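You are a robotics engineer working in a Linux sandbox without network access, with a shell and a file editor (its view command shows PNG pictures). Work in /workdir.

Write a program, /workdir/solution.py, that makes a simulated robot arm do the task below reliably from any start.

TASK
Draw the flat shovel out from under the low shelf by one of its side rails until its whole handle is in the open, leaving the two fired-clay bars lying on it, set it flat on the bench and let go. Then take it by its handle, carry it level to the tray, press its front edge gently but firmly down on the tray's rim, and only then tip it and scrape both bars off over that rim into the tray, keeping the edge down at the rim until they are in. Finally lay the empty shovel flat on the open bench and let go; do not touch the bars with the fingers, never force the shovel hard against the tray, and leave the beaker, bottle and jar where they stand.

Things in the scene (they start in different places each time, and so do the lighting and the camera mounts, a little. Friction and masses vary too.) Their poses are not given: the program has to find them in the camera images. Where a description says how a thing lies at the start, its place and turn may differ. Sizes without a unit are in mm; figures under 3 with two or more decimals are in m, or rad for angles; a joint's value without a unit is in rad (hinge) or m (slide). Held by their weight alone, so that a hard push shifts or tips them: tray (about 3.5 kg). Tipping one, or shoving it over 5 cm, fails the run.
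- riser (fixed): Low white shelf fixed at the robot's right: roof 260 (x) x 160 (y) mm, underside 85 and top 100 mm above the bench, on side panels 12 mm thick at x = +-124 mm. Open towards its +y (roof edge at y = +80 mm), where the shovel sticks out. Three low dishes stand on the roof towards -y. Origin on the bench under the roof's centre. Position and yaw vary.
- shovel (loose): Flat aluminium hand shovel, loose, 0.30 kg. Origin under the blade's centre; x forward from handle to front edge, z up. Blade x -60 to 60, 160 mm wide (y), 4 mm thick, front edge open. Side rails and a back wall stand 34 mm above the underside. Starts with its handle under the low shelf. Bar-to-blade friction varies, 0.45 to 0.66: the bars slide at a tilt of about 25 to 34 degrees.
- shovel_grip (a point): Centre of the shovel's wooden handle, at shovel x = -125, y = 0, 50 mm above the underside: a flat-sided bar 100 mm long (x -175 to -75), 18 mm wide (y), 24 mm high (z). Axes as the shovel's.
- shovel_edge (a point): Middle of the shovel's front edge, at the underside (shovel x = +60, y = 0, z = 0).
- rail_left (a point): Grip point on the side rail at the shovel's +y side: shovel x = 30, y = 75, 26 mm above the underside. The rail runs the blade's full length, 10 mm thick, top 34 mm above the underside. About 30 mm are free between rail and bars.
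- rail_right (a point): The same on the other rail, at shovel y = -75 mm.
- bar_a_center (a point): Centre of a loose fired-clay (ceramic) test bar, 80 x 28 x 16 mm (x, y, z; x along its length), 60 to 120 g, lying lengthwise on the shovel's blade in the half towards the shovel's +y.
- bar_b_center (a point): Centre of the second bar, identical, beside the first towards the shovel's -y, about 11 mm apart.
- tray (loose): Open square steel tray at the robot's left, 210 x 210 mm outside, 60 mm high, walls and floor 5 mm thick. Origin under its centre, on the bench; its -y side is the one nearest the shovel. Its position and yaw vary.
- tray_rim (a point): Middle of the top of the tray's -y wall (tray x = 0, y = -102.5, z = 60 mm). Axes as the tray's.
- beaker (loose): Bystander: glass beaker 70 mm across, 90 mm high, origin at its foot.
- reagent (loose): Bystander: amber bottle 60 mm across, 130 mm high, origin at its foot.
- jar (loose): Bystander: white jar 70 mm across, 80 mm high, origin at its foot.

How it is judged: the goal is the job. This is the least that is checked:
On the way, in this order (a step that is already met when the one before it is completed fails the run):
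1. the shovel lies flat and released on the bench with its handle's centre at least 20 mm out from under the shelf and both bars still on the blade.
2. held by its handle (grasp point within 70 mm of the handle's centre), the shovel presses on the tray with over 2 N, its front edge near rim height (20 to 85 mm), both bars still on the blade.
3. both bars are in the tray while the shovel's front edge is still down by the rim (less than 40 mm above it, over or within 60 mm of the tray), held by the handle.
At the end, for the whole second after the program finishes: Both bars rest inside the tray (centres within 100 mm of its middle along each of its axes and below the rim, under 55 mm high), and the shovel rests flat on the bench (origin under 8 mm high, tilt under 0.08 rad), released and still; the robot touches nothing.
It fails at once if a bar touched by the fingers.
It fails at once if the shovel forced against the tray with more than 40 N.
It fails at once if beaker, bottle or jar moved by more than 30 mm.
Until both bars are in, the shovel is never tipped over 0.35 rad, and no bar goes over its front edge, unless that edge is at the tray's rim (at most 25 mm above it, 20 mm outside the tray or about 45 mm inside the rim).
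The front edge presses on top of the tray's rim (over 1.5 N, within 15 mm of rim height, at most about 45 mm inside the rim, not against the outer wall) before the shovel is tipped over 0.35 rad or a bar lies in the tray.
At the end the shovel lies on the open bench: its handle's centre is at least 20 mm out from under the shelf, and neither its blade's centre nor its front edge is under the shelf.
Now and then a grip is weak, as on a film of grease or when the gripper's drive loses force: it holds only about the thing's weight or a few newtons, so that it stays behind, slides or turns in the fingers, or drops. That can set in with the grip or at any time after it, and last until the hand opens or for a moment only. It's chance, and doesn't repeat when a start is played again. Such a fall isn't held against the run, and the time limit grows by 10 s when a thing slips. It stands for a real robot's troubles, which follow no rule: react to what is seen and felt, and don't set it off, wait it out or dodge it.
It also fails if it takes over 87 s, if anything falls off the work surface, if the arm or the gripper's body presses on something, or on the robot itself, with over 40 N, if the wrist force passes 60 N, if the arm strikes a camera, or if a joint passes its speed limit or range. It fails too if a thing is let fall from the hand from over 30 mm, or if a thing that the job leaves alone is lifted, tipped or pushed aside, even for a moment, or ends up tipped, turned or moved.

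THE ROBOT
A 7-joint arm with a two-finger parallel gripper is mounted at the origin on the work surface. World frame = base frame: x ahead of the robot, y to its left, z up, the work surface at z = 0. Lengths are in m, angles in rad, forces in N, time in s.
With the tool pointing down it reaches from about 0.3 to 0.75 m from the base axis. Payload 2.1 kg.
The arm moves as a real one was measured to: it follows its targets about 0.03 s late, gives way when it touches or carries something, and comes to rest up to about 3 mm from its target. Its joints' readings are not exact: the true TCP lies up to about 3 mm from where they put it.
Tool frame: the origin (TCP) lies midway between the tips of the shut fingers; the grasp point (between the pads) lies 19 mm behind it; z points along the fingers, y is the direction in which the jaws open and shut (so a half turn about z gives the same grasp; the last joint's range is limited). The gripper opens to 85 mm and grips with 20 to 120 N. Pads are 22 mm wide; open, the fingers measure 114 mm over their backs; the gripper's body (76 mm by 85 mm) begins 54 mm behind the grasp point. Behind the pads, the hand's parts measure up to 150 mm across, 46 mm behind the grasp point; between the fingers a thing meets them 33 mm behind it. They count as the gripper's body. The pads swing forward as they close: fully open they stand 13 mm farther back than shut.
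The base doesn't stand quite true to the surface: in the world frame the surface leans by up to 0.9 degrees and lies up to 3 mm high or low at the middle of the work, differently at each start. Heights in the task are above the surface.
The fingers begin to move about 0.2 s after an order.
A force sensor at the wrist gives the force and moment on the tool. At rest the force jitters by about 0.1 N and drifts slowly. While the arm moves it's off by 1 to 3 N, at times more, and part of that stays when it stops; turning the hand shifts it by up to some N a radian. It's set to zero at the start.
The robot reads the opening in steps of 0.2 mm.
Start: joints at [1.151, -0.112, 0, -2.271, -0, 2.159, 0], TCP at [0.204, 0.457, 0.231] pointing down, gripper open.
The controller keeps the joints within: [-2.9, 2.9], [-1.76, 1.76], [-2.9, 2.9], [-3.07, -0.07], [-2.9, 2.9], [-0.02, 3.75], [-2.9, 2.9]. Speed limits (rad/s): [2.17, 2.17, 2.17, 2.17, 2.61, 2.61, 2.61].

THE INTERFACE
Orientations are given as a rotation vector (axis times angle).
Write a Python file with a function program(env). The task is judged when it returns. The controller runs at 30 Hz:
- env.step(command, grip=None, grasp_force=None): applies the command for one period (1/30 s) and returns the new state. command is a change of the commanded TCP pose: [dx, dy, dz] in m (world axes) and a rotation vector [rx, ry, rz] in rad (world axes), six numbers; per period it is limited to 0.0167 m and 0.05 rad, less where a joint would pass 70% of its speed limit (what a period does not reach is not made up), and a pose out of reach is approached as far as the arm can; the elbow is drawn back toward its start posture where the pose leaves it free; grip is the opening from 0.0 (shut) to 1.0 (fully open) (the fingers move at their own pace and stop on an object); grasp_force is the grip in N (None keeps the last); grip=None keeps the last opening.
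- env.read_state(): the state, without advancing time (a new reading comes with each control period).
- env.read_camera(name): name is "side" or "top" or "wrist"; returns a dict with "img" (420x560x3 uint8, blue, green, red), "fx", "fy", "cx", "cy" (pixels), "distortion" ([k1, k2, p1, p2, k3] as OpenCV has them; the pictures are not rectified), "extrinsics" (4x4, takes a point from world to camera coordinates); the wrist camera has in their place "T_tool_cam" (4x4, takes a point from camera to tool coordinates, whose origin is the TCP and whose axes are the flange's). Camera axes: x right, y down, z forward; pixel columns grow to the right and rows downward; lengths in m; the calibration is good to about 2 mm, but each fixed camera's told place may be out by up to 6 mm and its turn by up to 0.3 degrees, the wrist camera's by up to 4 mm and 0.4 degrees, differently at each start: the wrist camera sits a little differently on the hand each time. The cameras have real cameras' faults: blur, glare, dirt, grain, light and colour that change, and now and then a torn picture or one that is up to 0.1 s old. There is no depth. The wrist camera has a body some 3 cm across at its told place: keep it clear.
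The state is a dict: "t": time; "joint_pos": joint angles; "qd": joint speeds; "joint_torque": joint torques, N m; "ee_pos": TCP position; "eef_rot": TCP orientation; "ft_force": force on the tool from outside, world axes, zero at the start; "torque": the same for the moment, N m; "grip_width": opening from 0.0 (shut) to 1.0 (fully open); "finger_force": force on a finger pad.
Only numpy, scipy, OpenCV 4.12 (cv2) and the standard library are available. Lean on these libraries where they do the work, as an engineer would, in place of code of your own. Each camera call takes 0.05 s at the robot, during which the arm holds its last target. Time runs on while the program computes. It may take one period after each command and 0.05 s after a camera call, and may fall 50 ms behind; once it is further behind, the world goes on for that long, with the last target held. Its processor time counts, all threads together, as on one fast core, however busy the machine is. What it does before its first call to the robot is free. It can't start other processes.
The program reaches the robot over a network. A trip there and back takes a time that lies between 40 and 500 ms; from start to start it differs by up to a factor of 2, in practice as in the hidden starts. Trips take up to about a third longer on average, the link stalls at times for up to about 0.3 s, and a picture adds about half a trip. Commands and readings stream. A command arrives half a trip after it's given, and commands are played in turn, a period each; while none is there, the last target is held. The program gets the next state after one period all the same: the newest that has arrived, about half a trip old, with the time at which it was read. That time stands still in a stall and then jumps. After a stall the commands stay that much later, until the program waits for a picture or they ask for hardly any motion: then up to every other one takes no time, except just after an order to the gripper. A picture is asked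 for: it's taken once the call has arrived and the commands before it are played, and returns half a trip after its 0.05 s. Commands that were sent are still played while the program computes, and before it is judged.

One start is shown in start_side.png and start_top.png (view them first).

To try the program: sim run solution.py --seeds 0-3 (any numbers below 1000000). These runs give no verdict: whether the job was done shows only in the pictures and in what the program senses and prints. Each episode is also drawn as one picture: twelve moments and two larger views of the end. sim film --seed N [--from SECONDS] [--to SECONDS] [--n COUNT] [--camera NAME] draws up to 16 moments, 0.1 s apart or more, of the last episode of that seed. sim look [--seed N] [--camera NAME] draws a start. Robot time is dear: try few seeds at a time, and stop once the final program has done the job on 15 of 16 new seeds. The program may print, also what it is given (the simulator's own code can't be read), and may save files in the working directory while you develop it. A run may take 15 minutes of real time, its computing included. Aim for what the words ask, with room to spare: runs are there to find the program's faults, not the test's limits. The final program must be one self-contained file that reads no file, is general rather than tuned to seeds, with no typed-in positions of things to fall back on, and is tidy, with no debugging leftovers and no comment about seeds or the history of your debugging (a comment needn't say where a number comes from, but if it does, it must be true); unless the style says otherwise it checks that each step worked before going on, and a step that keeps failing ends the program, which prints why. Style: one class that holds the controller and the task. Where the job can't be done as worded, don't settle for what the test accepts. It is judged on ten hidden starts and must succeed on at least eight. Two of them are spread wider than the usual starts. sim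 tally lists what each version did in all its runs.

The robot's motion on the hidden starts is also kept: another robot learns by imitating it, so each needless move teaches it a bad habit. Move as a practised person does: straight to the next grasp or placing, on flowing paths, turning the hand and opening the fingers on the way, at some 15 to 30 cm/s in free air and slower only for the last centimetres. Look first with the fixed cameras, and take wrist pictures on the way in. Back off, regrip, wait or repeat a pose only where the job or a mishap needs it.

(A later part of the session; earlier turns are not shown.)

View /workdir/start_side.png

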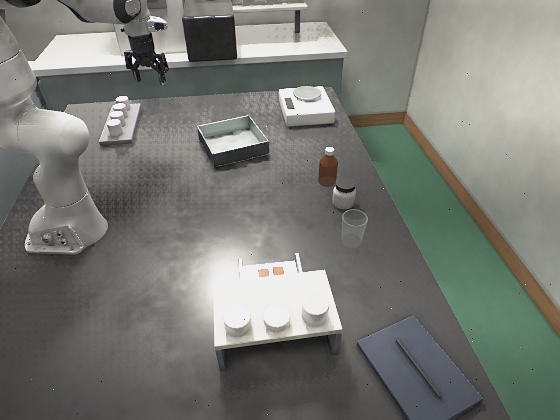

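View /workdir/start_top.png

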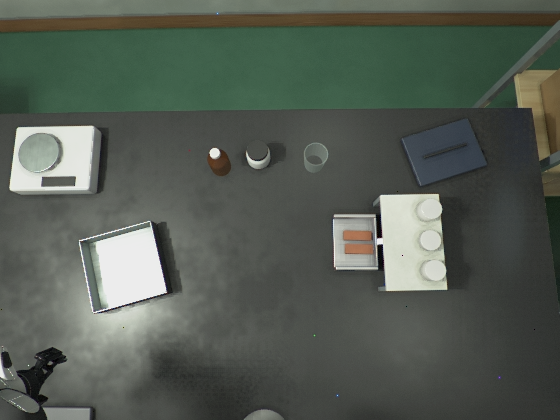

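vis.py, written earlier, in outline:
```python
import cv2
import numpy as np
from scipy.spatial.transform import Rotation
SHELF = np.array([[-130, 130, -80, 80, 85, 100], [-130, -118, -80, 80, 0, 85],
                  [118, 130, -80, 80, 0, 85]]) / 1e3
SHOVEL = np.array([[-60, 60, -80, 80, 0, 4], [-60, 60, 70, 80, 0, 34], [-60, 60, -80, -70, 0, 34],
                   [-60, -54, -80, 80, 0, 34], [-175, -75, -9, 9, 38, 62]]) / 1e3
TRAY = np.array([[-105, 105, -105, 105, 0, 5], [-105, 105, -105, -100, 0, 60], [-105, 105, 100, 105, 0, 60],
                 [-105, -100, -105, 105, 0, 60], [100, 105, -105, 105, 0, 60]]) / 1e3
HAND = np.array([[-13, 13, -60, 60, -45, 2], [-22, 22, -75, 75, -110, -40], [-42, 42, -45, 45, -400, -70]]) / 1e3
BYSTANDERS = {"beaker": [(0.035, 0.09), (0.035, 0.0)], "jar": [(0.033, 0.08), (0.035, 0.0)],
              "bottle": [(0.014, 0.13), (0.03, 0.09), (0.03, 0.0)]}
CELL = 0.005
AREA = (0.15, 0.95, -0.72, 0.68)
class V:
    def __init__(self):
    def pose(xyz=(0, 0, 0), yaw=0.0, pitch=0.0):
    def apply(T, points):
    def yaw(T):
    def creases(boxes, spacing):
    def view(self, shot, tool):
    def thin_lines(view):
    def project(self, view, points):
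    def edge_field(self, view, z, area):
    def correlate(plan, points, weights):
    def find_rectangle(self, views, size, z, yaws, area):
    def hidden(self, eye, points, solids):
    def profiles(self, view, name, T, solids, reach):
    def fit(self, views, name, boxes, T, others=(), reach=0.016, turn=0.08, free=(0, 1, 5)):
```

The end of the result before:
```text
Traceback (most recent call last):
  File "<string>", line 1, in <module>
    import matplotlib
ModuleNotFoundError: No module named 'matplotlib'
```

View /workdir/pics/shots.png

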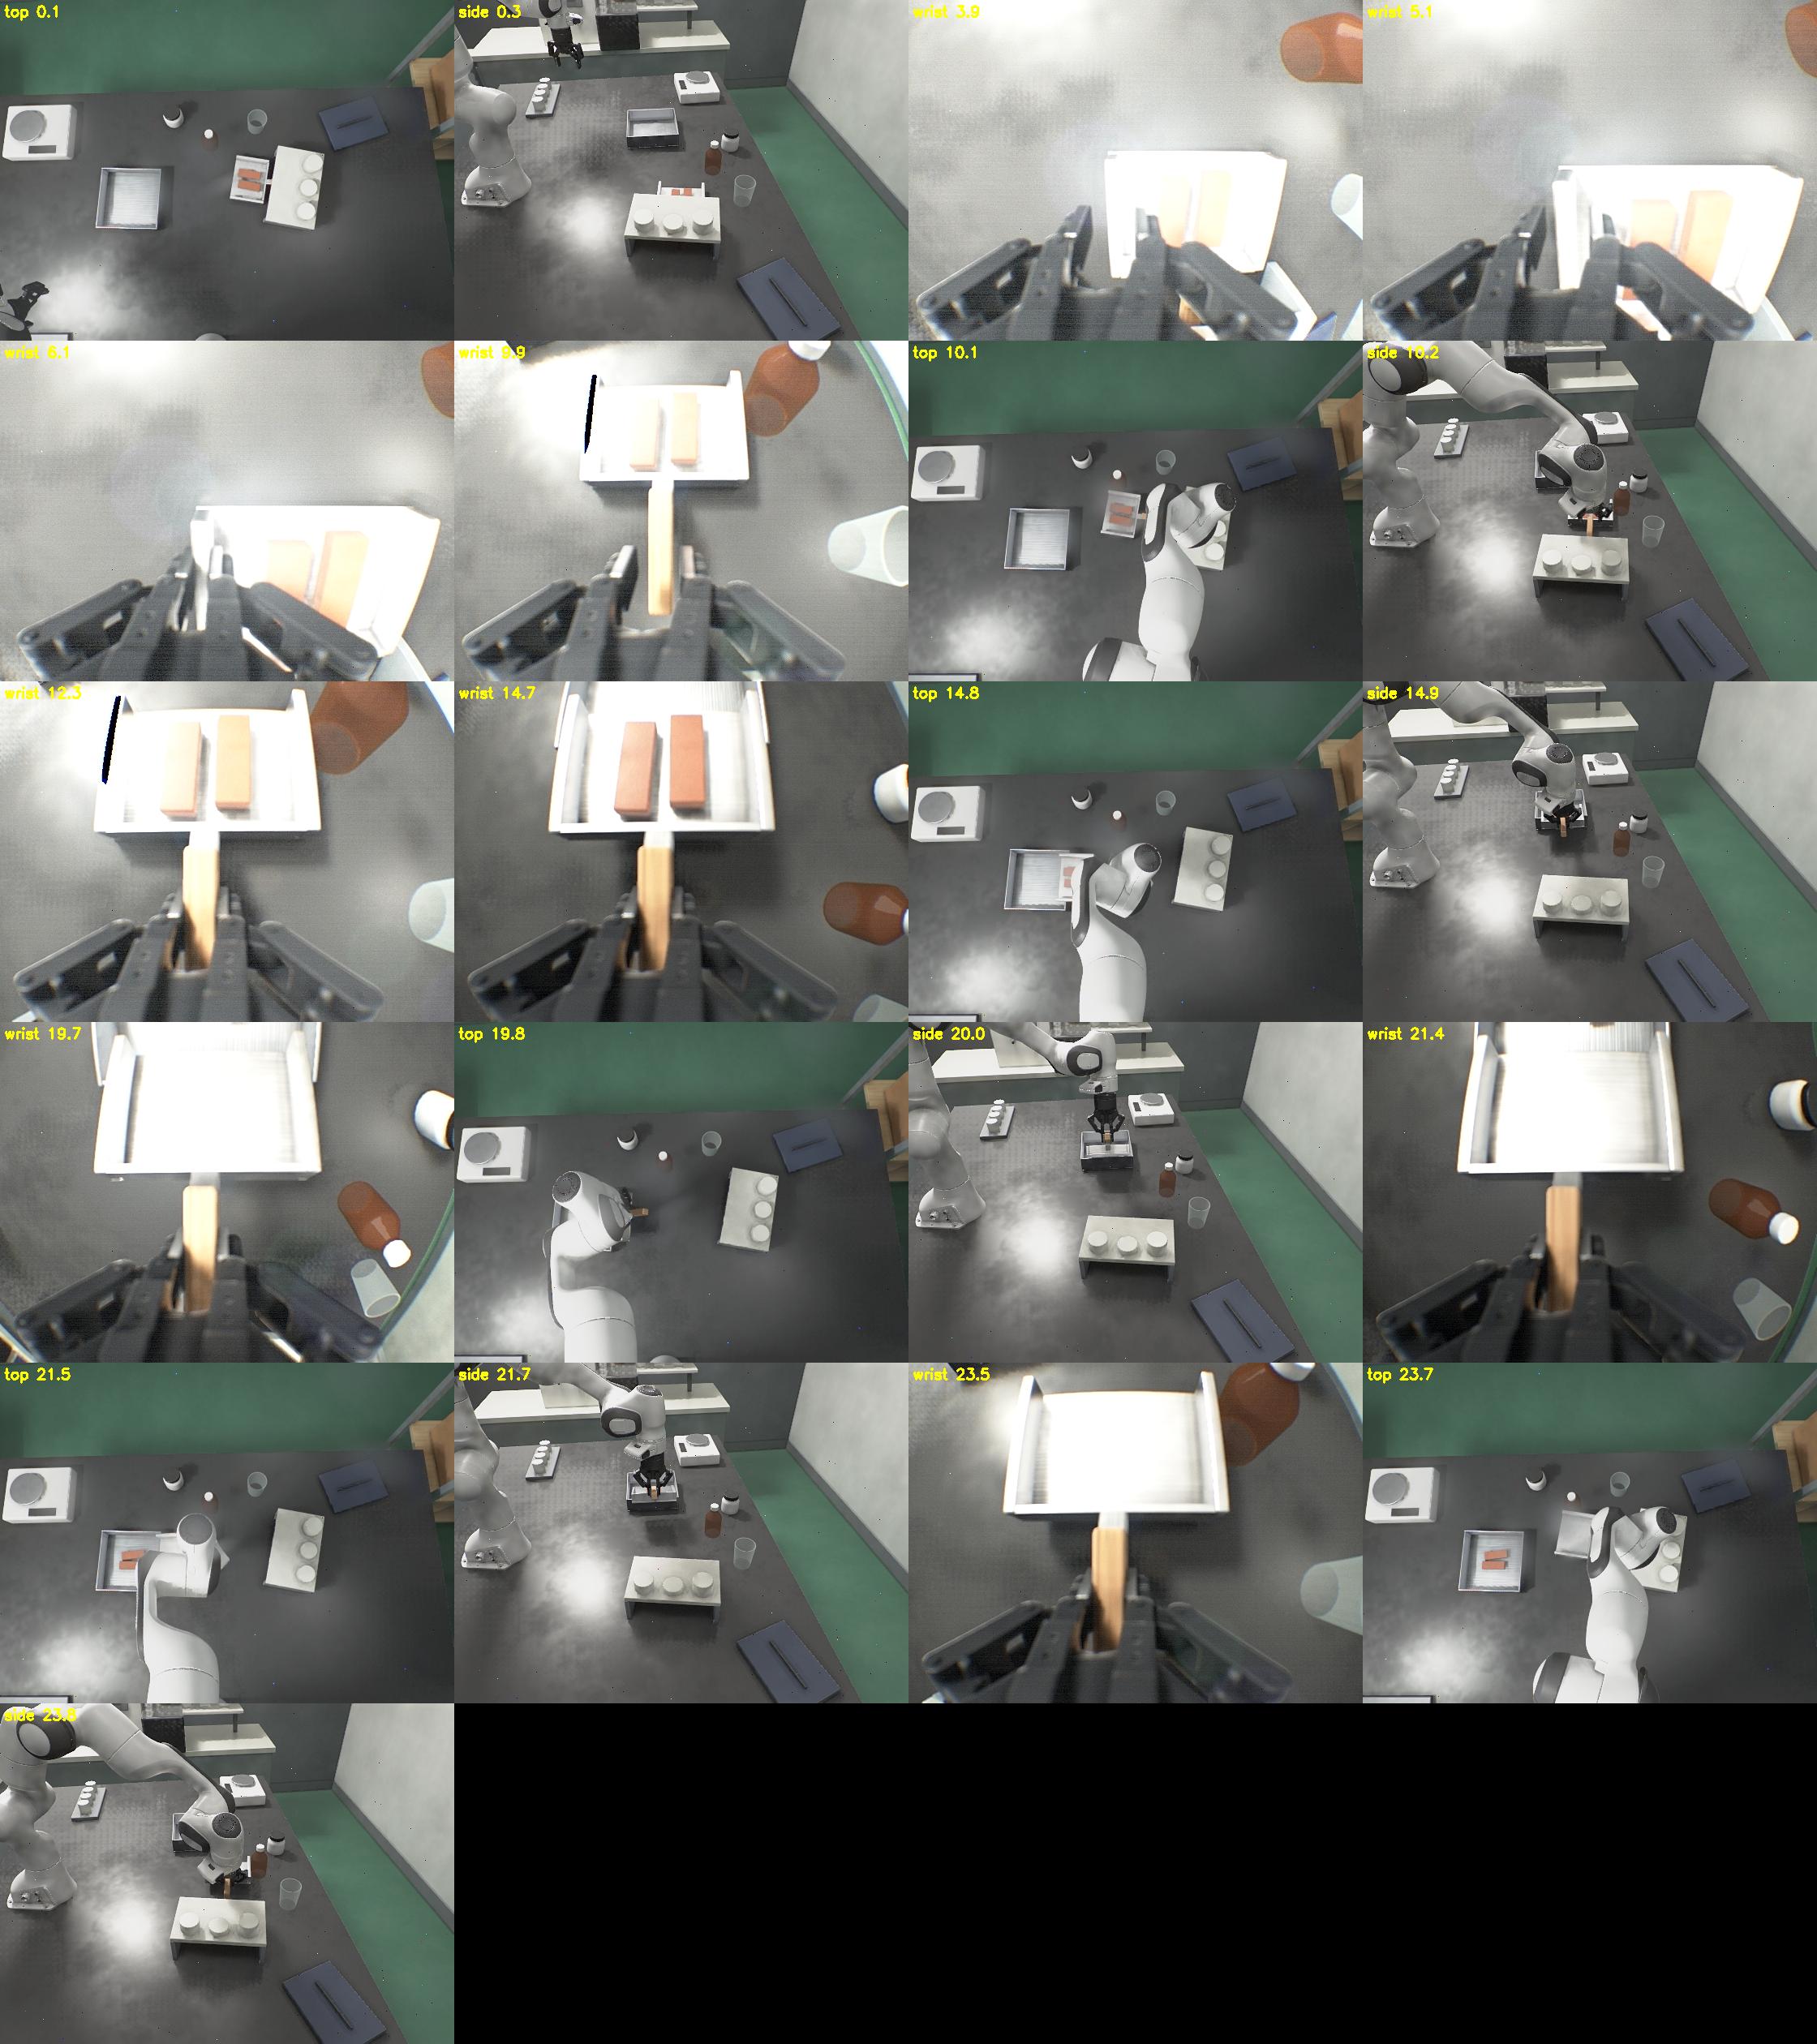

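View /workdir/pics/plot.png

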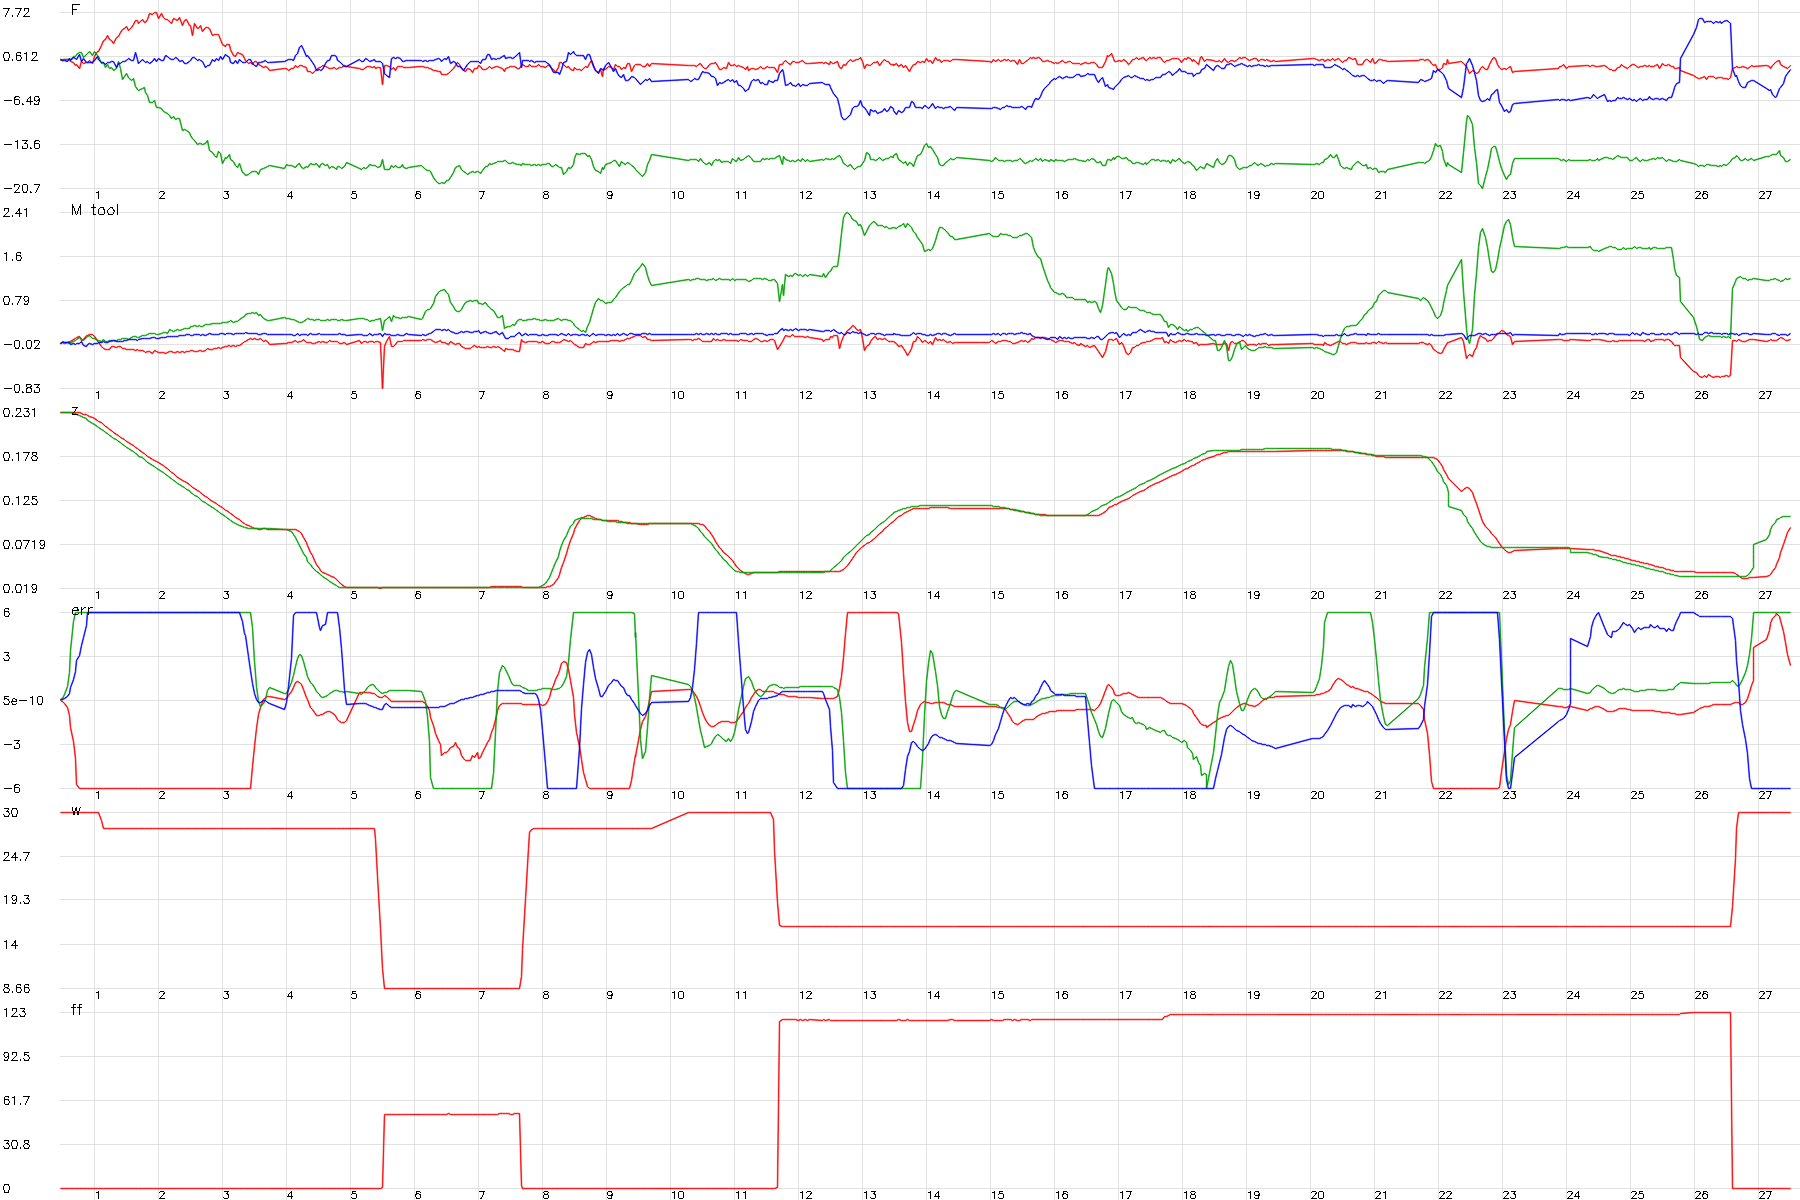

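```bash
cd /workdir; python3 show.py d/run1799217709808_4348.pkl
```

View /workdir/pics/shots.png

View /workdir/pics/plot.png

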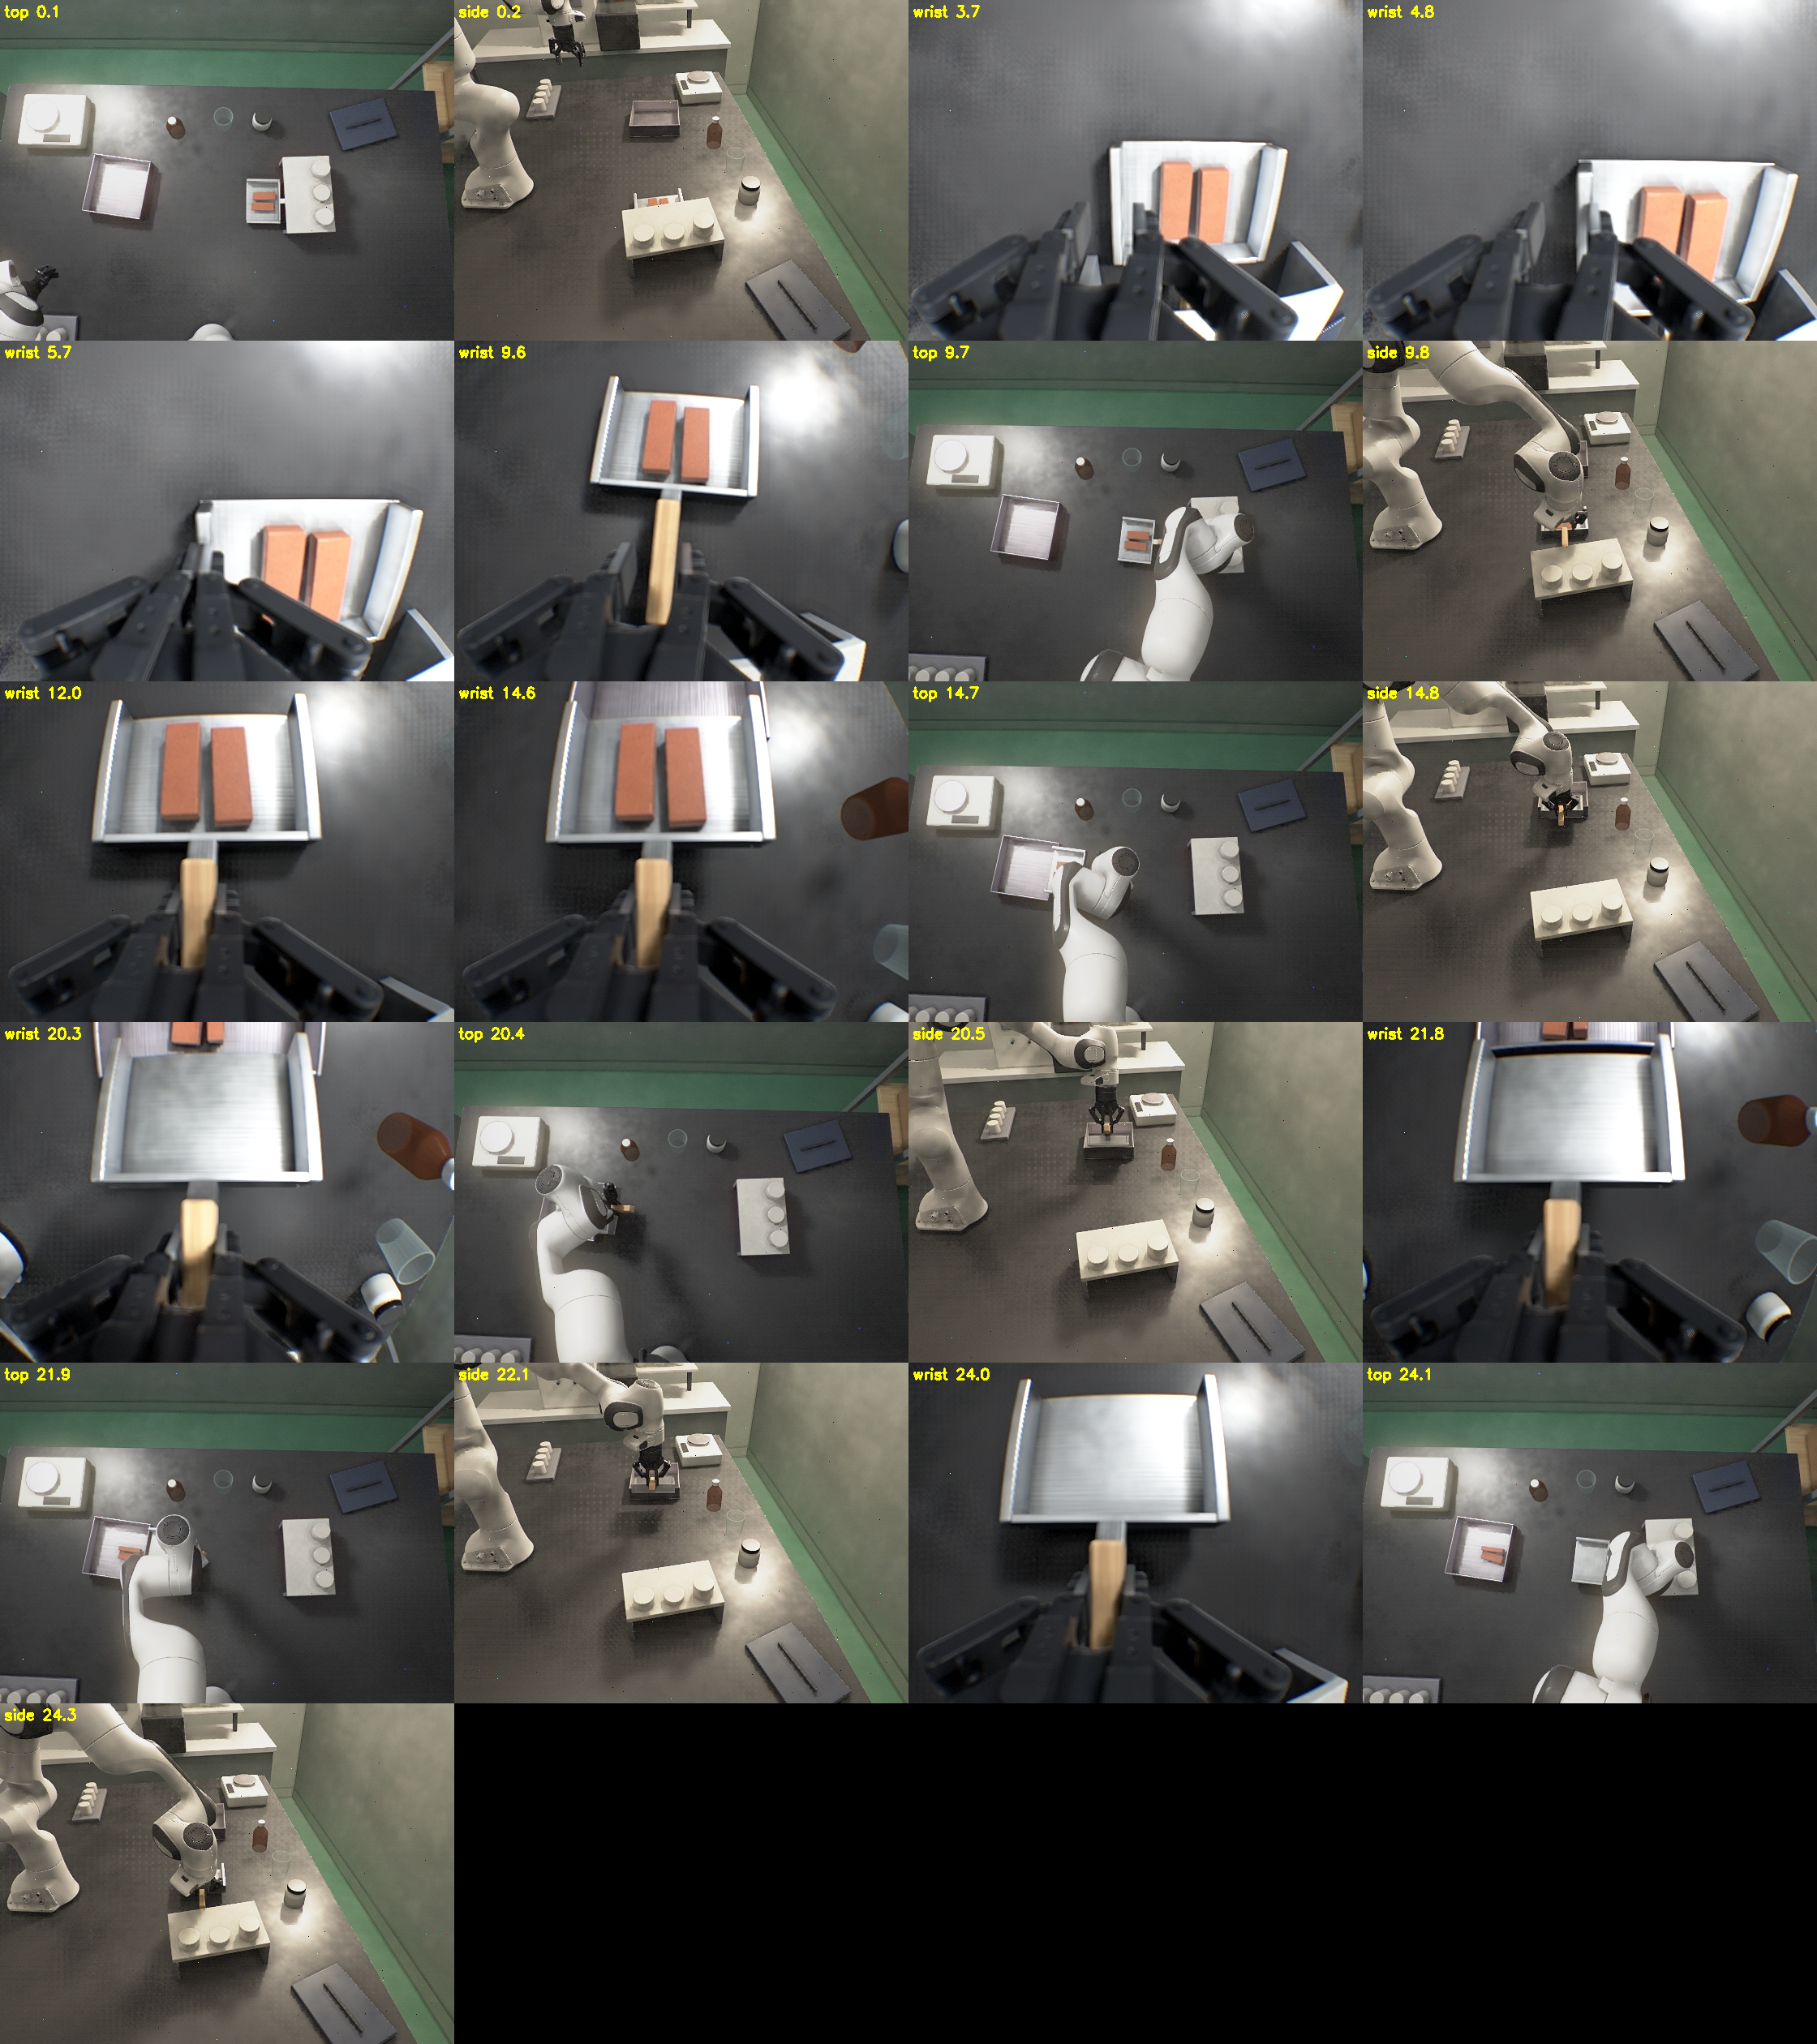

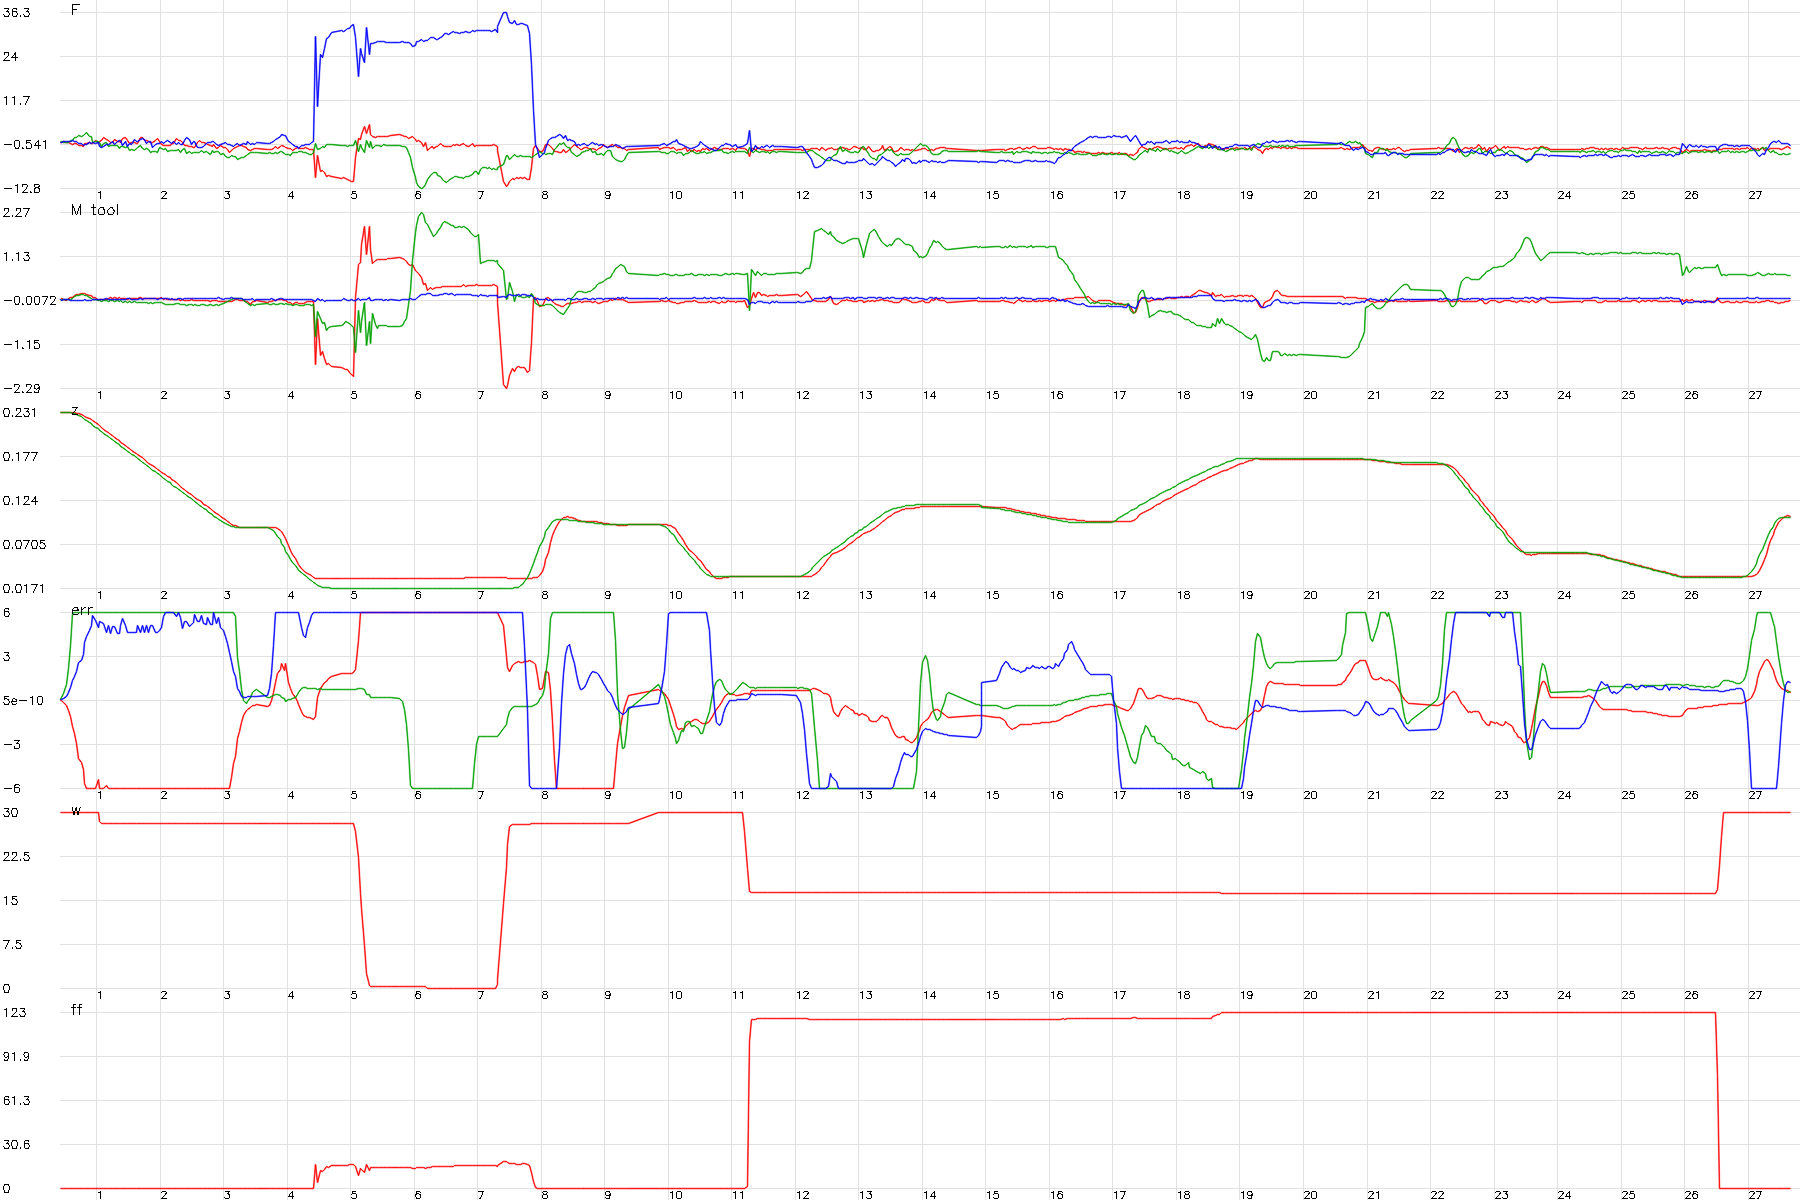

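```bash
cd /workdir; cat > t2.py <<'E'
import pickle,sys
from vis import *
v=V();ims=[]
def tool(s):
    T=np.eye(4);T[:3,:3]=Rotation.from_rotvec(s['eef_rot']).as_matrix();T[:3,3]=s['ee_pos'];return T
for f,Ss in [('d/run1799217716720_4347.pkl',[([587.9,-151.6,4.6],79.4)]*3+[([612.7,-21.2,5.3],79.7)]),('d/run1799217709808_4348.pkl',[([483.9,-169.3,2.1],90.3),([494,-169.3,-2],90.3),([494,-169.3,-2],90.3),([499.1,-37.9,-2.2],84.9)])]:
    d=pickle.load(open(f,'rb'))
    for k,(p,y) in zip([2,3,4,5],Ss):
        if k==4: continue
        n,s,st=d['shots'][k];w=v.view(s,tool(st));T=v.pose(np.array(p)/1e3,np.radians(y))
        if k==3: T,q=v.fit([w],'shovel',SHOVEL,T,free=(0,1,2,5));print(T[:3,3],q)
        im=cv2.resize(s['img'],None,fx=2,fy=2,interpolation=cv2.INTER_CUBIC)
        P=v.apply(T,v.edges['shovel'][0]);P=P[~v.hidden(w['eye'],P,[(SHOVEL,T),(HAND,w['tool'])])]
        for u in v.project(w,P): cv2.circle(im,tuple(np.int32((u+.5)*2)),2,(0,0,255),-1)
        g=st['grip_width']*.085/2
        for u in v.project(w,v.apply(w['tool'],[[x,y,z] for x in (-.011,.011) for y in (-g,g) for z in (-.001,-.02,-.038)])): cv2.circle(im,tuple(np.int32((u+.5)*2)),2,(0,255,0),-1)
        ims.append(im[40:740,300:1040])
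cv2.imwrite('pics/z.png',np.vstack([np.hstack(ims[:3]),np.hstack(ims[3:])]))
E
python3 t2.py
```

View /workdir/pics/z.png

```text
[ 0.58987712 -0.15157559  0.00528222] 0.6079407114284159
[ 0.49898158 -0.17030019 -0.00243368] 0.7745961784191647
```

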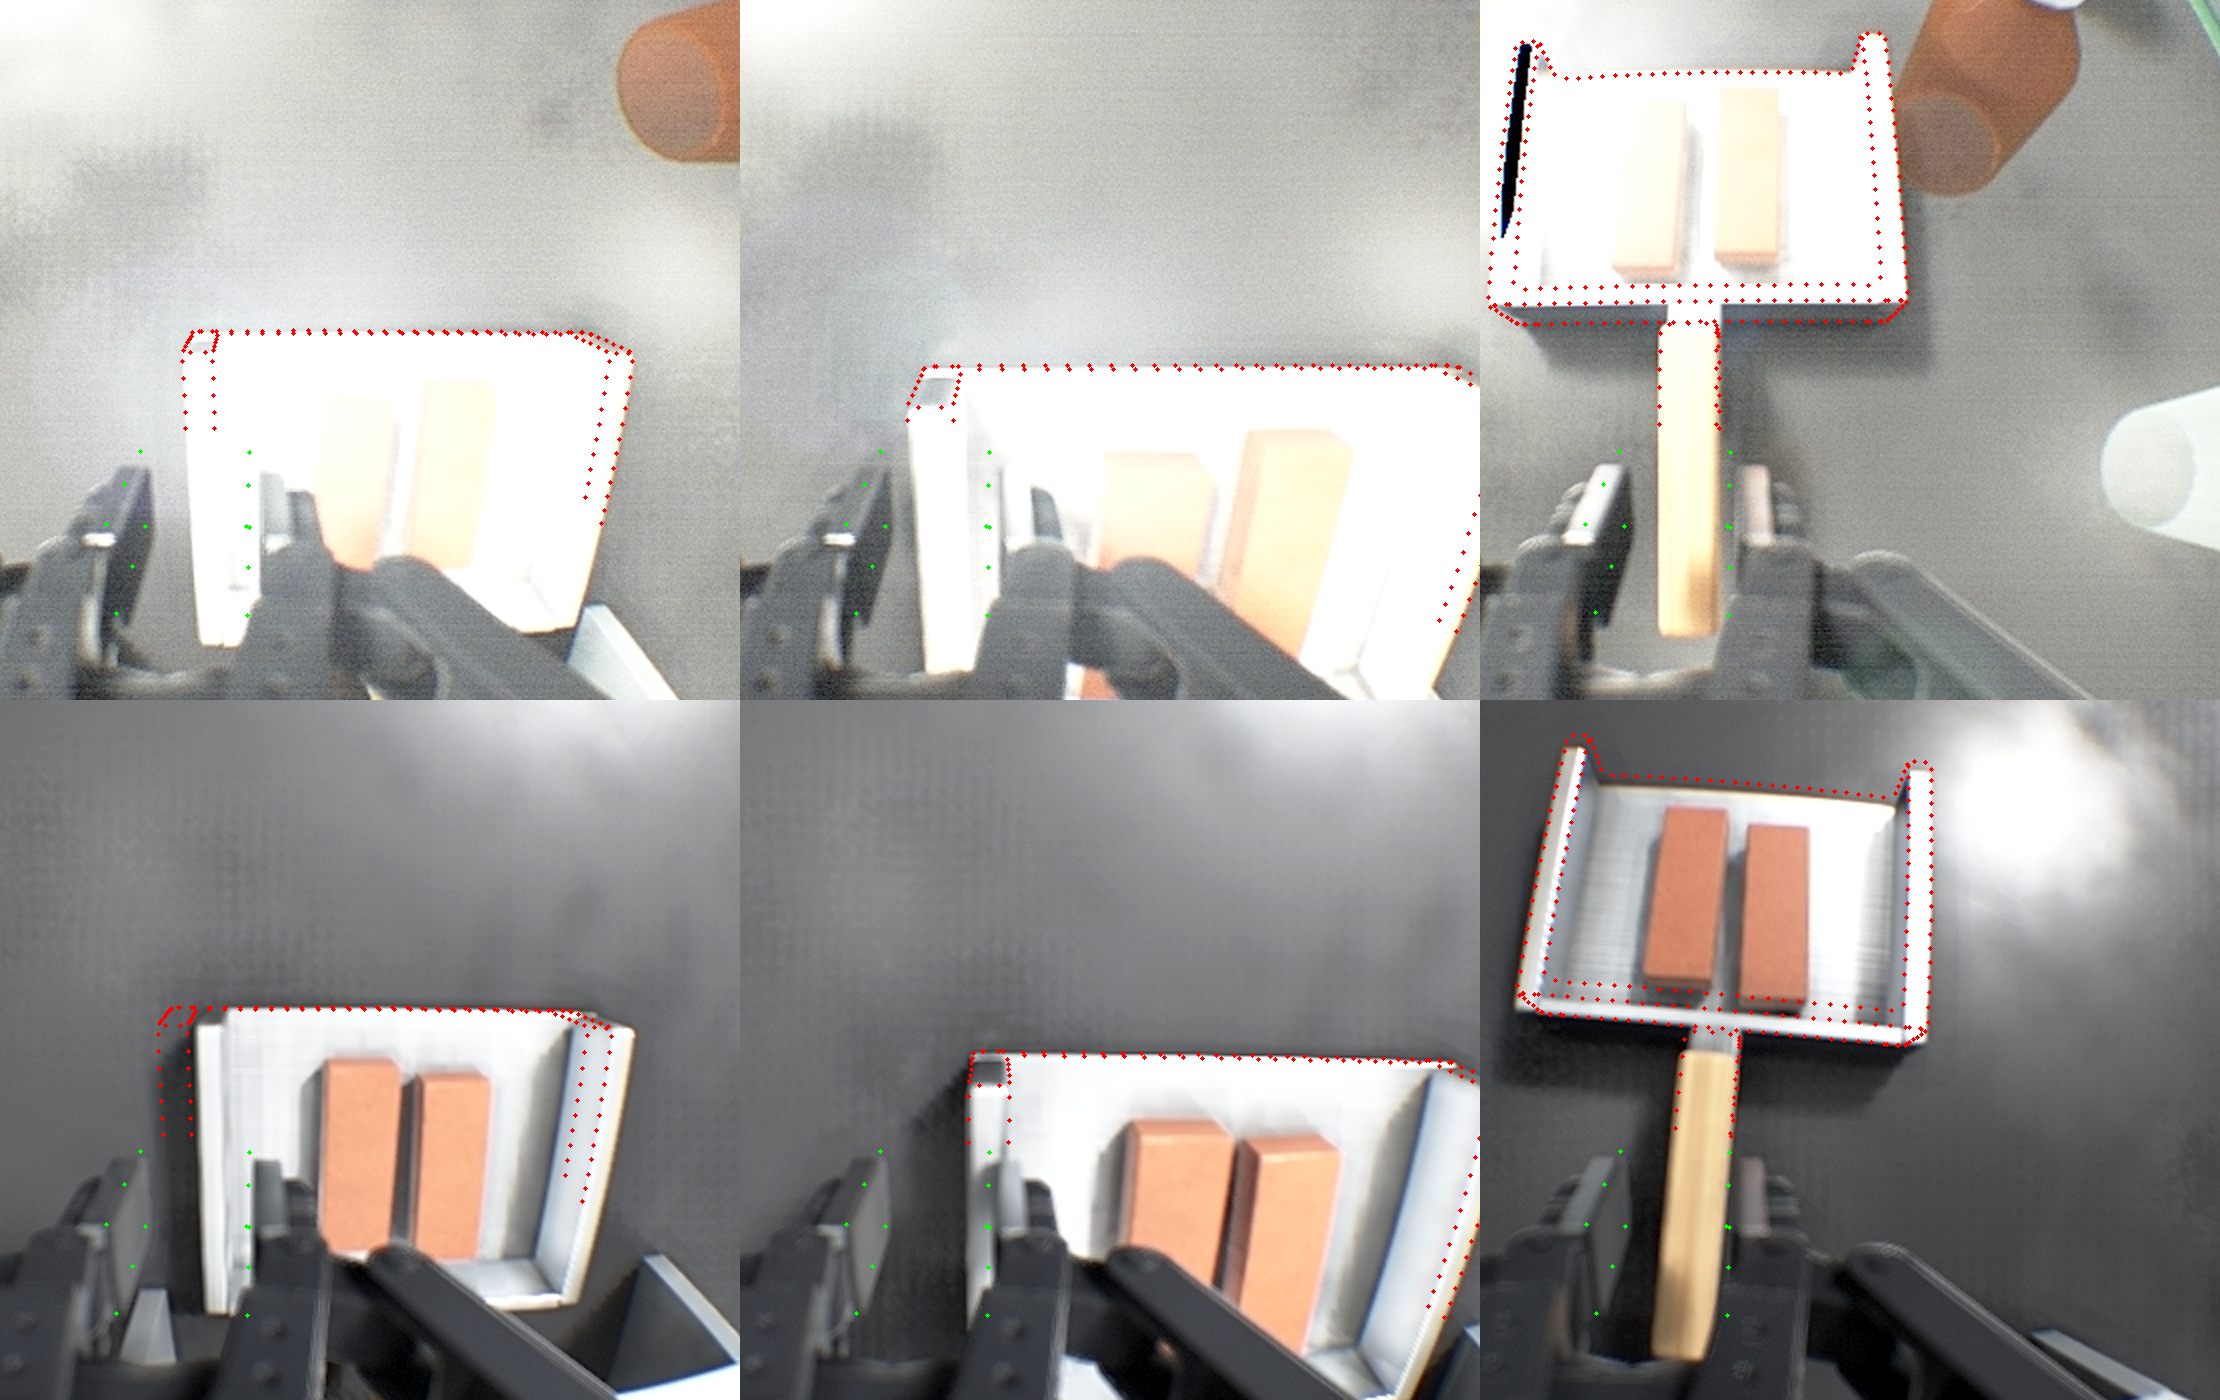

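```bash
cd /workdir; cat > t3.py <<'E'
import pickle,numpy as np
from scipy.spatial.transform import Rotation
np.set_printoptions(precision=2,suppress=True,linewidth=150)
for f,free,carry in [('d/run1799217716720_4347.pkl',[(0,4.5),(8.2,11)],(12.9,15.3)),('d/run1799217709808_4348.pkl',[(0,4.2),(8.2,11)],(12.5,15.9))]:
    r=pickle.load(open(f,'rb'))['rows'];g=lambda k:np.array([x[0][k] for x in r]);t=g('t');R=Rotation.from_rotvec(g('eef_rot')).as_matrix();F=g('ft_force');M=g('torque')
    m=np.any([(t>a)&(t<b) for a,b in free],0)
    A=np.concatenate([R,np.broadcast_to(np.eye(3),R.shape)],2)
    x=np.linalg.lstsq(A[m].reshape(-1,6),F[m].ravel(),rcond=None)[0];Fc=F-A@x;print('F',x,Fc[m].std(0))
    B=np.concatenate([A,np.cross(R.transpose(0,2,1),[0,0,-1]).transpose(0,2,1)],2)
    y=np.linalg.lstsq(B[m].reshape(-1,9),M[m].ravel(),rcond=1e-3)[0];Mc=M-B@y;print('M',y,Mc[m].std(0))
    Ft=np.einsum('nji,nj->ni',R,Fc);Mt=np.einsum('nji,nj->ni',R,Mc)
    c=(t>carry[0])&(t<carry[1]);print('carry',np.polyfit(Ft[c,0],Mt[c,1],1),Mt[c,1].std(),[(l,(Mt[c,1]-l*Ft[c,0]).std().round(3)) for l in (.05,.1,.15,.2)],Fc[c,2].std())
    for tt in [12,14.5,16.3,17,18,19,19.5,20.6,21.3,21.8,23.1,24.5,27]:
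        k=np.searchsorted(t,tt);print(tt,Fc[k-2:k+3].mean(0),Mt[k-2:k+3].mean(0))
E
python3 t3.py
```

```text
F [ 8.56 -2.35 -0.23 -1.92 -8.33 -0.2 ] [0.49 0.72 0.69]
M [ 0.18  1.31  0.01 -0.19  0.08 -0.1   1.09 -0.12  1.68] [0.07 0.03 0.06]
carry [0.13 0.72] 0.11362945416719258 [(0.05, np.float64(0.08)), (0.1, np.float64(0.055)), (0.15, np.float64(0.051)), (0.2, np.float64(0.071))] 0.4336826923285072
12 [ 0.73  0.29 -0.61] [0.05 0.05 0.08]
14.5 [-0.11  0.35 -4.81] [-0.02  0.86 -0.01]
16.3 [-0.52  0.36  0.46] [-0.05 -0.28 -0.08]
17 [-0.19  0.91 -1.5 ] [-0.   -0.14  0.  ]
18 [ 0.01  0.54 -2.4 ] [ 0.06 -0.07  0.07]
19 [ 0.14 -0.6  -3.13] [ 0.03 -0.13  0.08]
19.5 [ 0.04 -0.17 -3.01] [ 0.01 -0.13  0.09]
20.6 [ 0.14 -0.6  -3.13] [0.02 0.1  0.07]
21.3 [-0.04 -0.14 -2.89] [0.01 0.34 0.04]
21.8 [-0.11  0.67 -2.77] [-0.01  0.23  0.04]
23.1 [-0.38 -1.81 -4.66] [0.05 0.97 0.01]
24.5 [-0.03  0.45 -2.52] [-0.   0.5 -0. ]
27 [-0.03  0.73 -0.72] [-0.   -0.04 -0.01]
F [ 1.83  0.41 -0.87 -1.45 -1.15 -1.03] [0.52 0.82 0.74]
M [-0.01  0.97 -0.03  0.08  0.04 -0.04  1.   -0.02  1.75] [0.07 0.03 0.02]
carry [0.13 0.62] 0.1231942296821136 [(0.05, np.float64(0.086)), (0.1, np.float64(0.057)), (0.15, np.float64(0.051)), (0.2, np.float64(0.074))] 0.4601020016464153
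12 [-0.03  0.29 -0.4 ] [ 0.17  0.01 -0.11]
14.5 [-0.07  0.62 -4.59] [ 0.    0.77 -0.  ]
16.3 [-0.1  -0.04 -1.63] [ 0.08  0.22 -0.09]
17 [-1.07 -0.28  2.44] [-0.01 -0.7  -0.21]
18 [0.38 0.24 0.56] [ 0.13 -0.52  0.03]
19 [ 0.34  0.76 -1.06] [ 0.18 -0.44 -0.02]
19.5 [ 0.45  1.48 -0.24] [ 0.19 -0.92 -0.08]
20.6 [ 0.28  2.09 -0.85] [ 0.16 -0.98 -0.1 ]
21.3 [ 0.08  0.48 -3.26] [ 0.03  0.12 -0.01]
21.8 [ 0.15 -0.14 -3.09] [ 0.03  0.27 -0.01]
23.1 [ 0.41  0.48 -2.85] [0.01 0.42 0.  ]
24.5 [ 0.34  0.48 -2.72] [0.03 0.51 0.01]
27 [ 0.26  0.65 -0.37] [-0.01 -0.05 -0.01]
```

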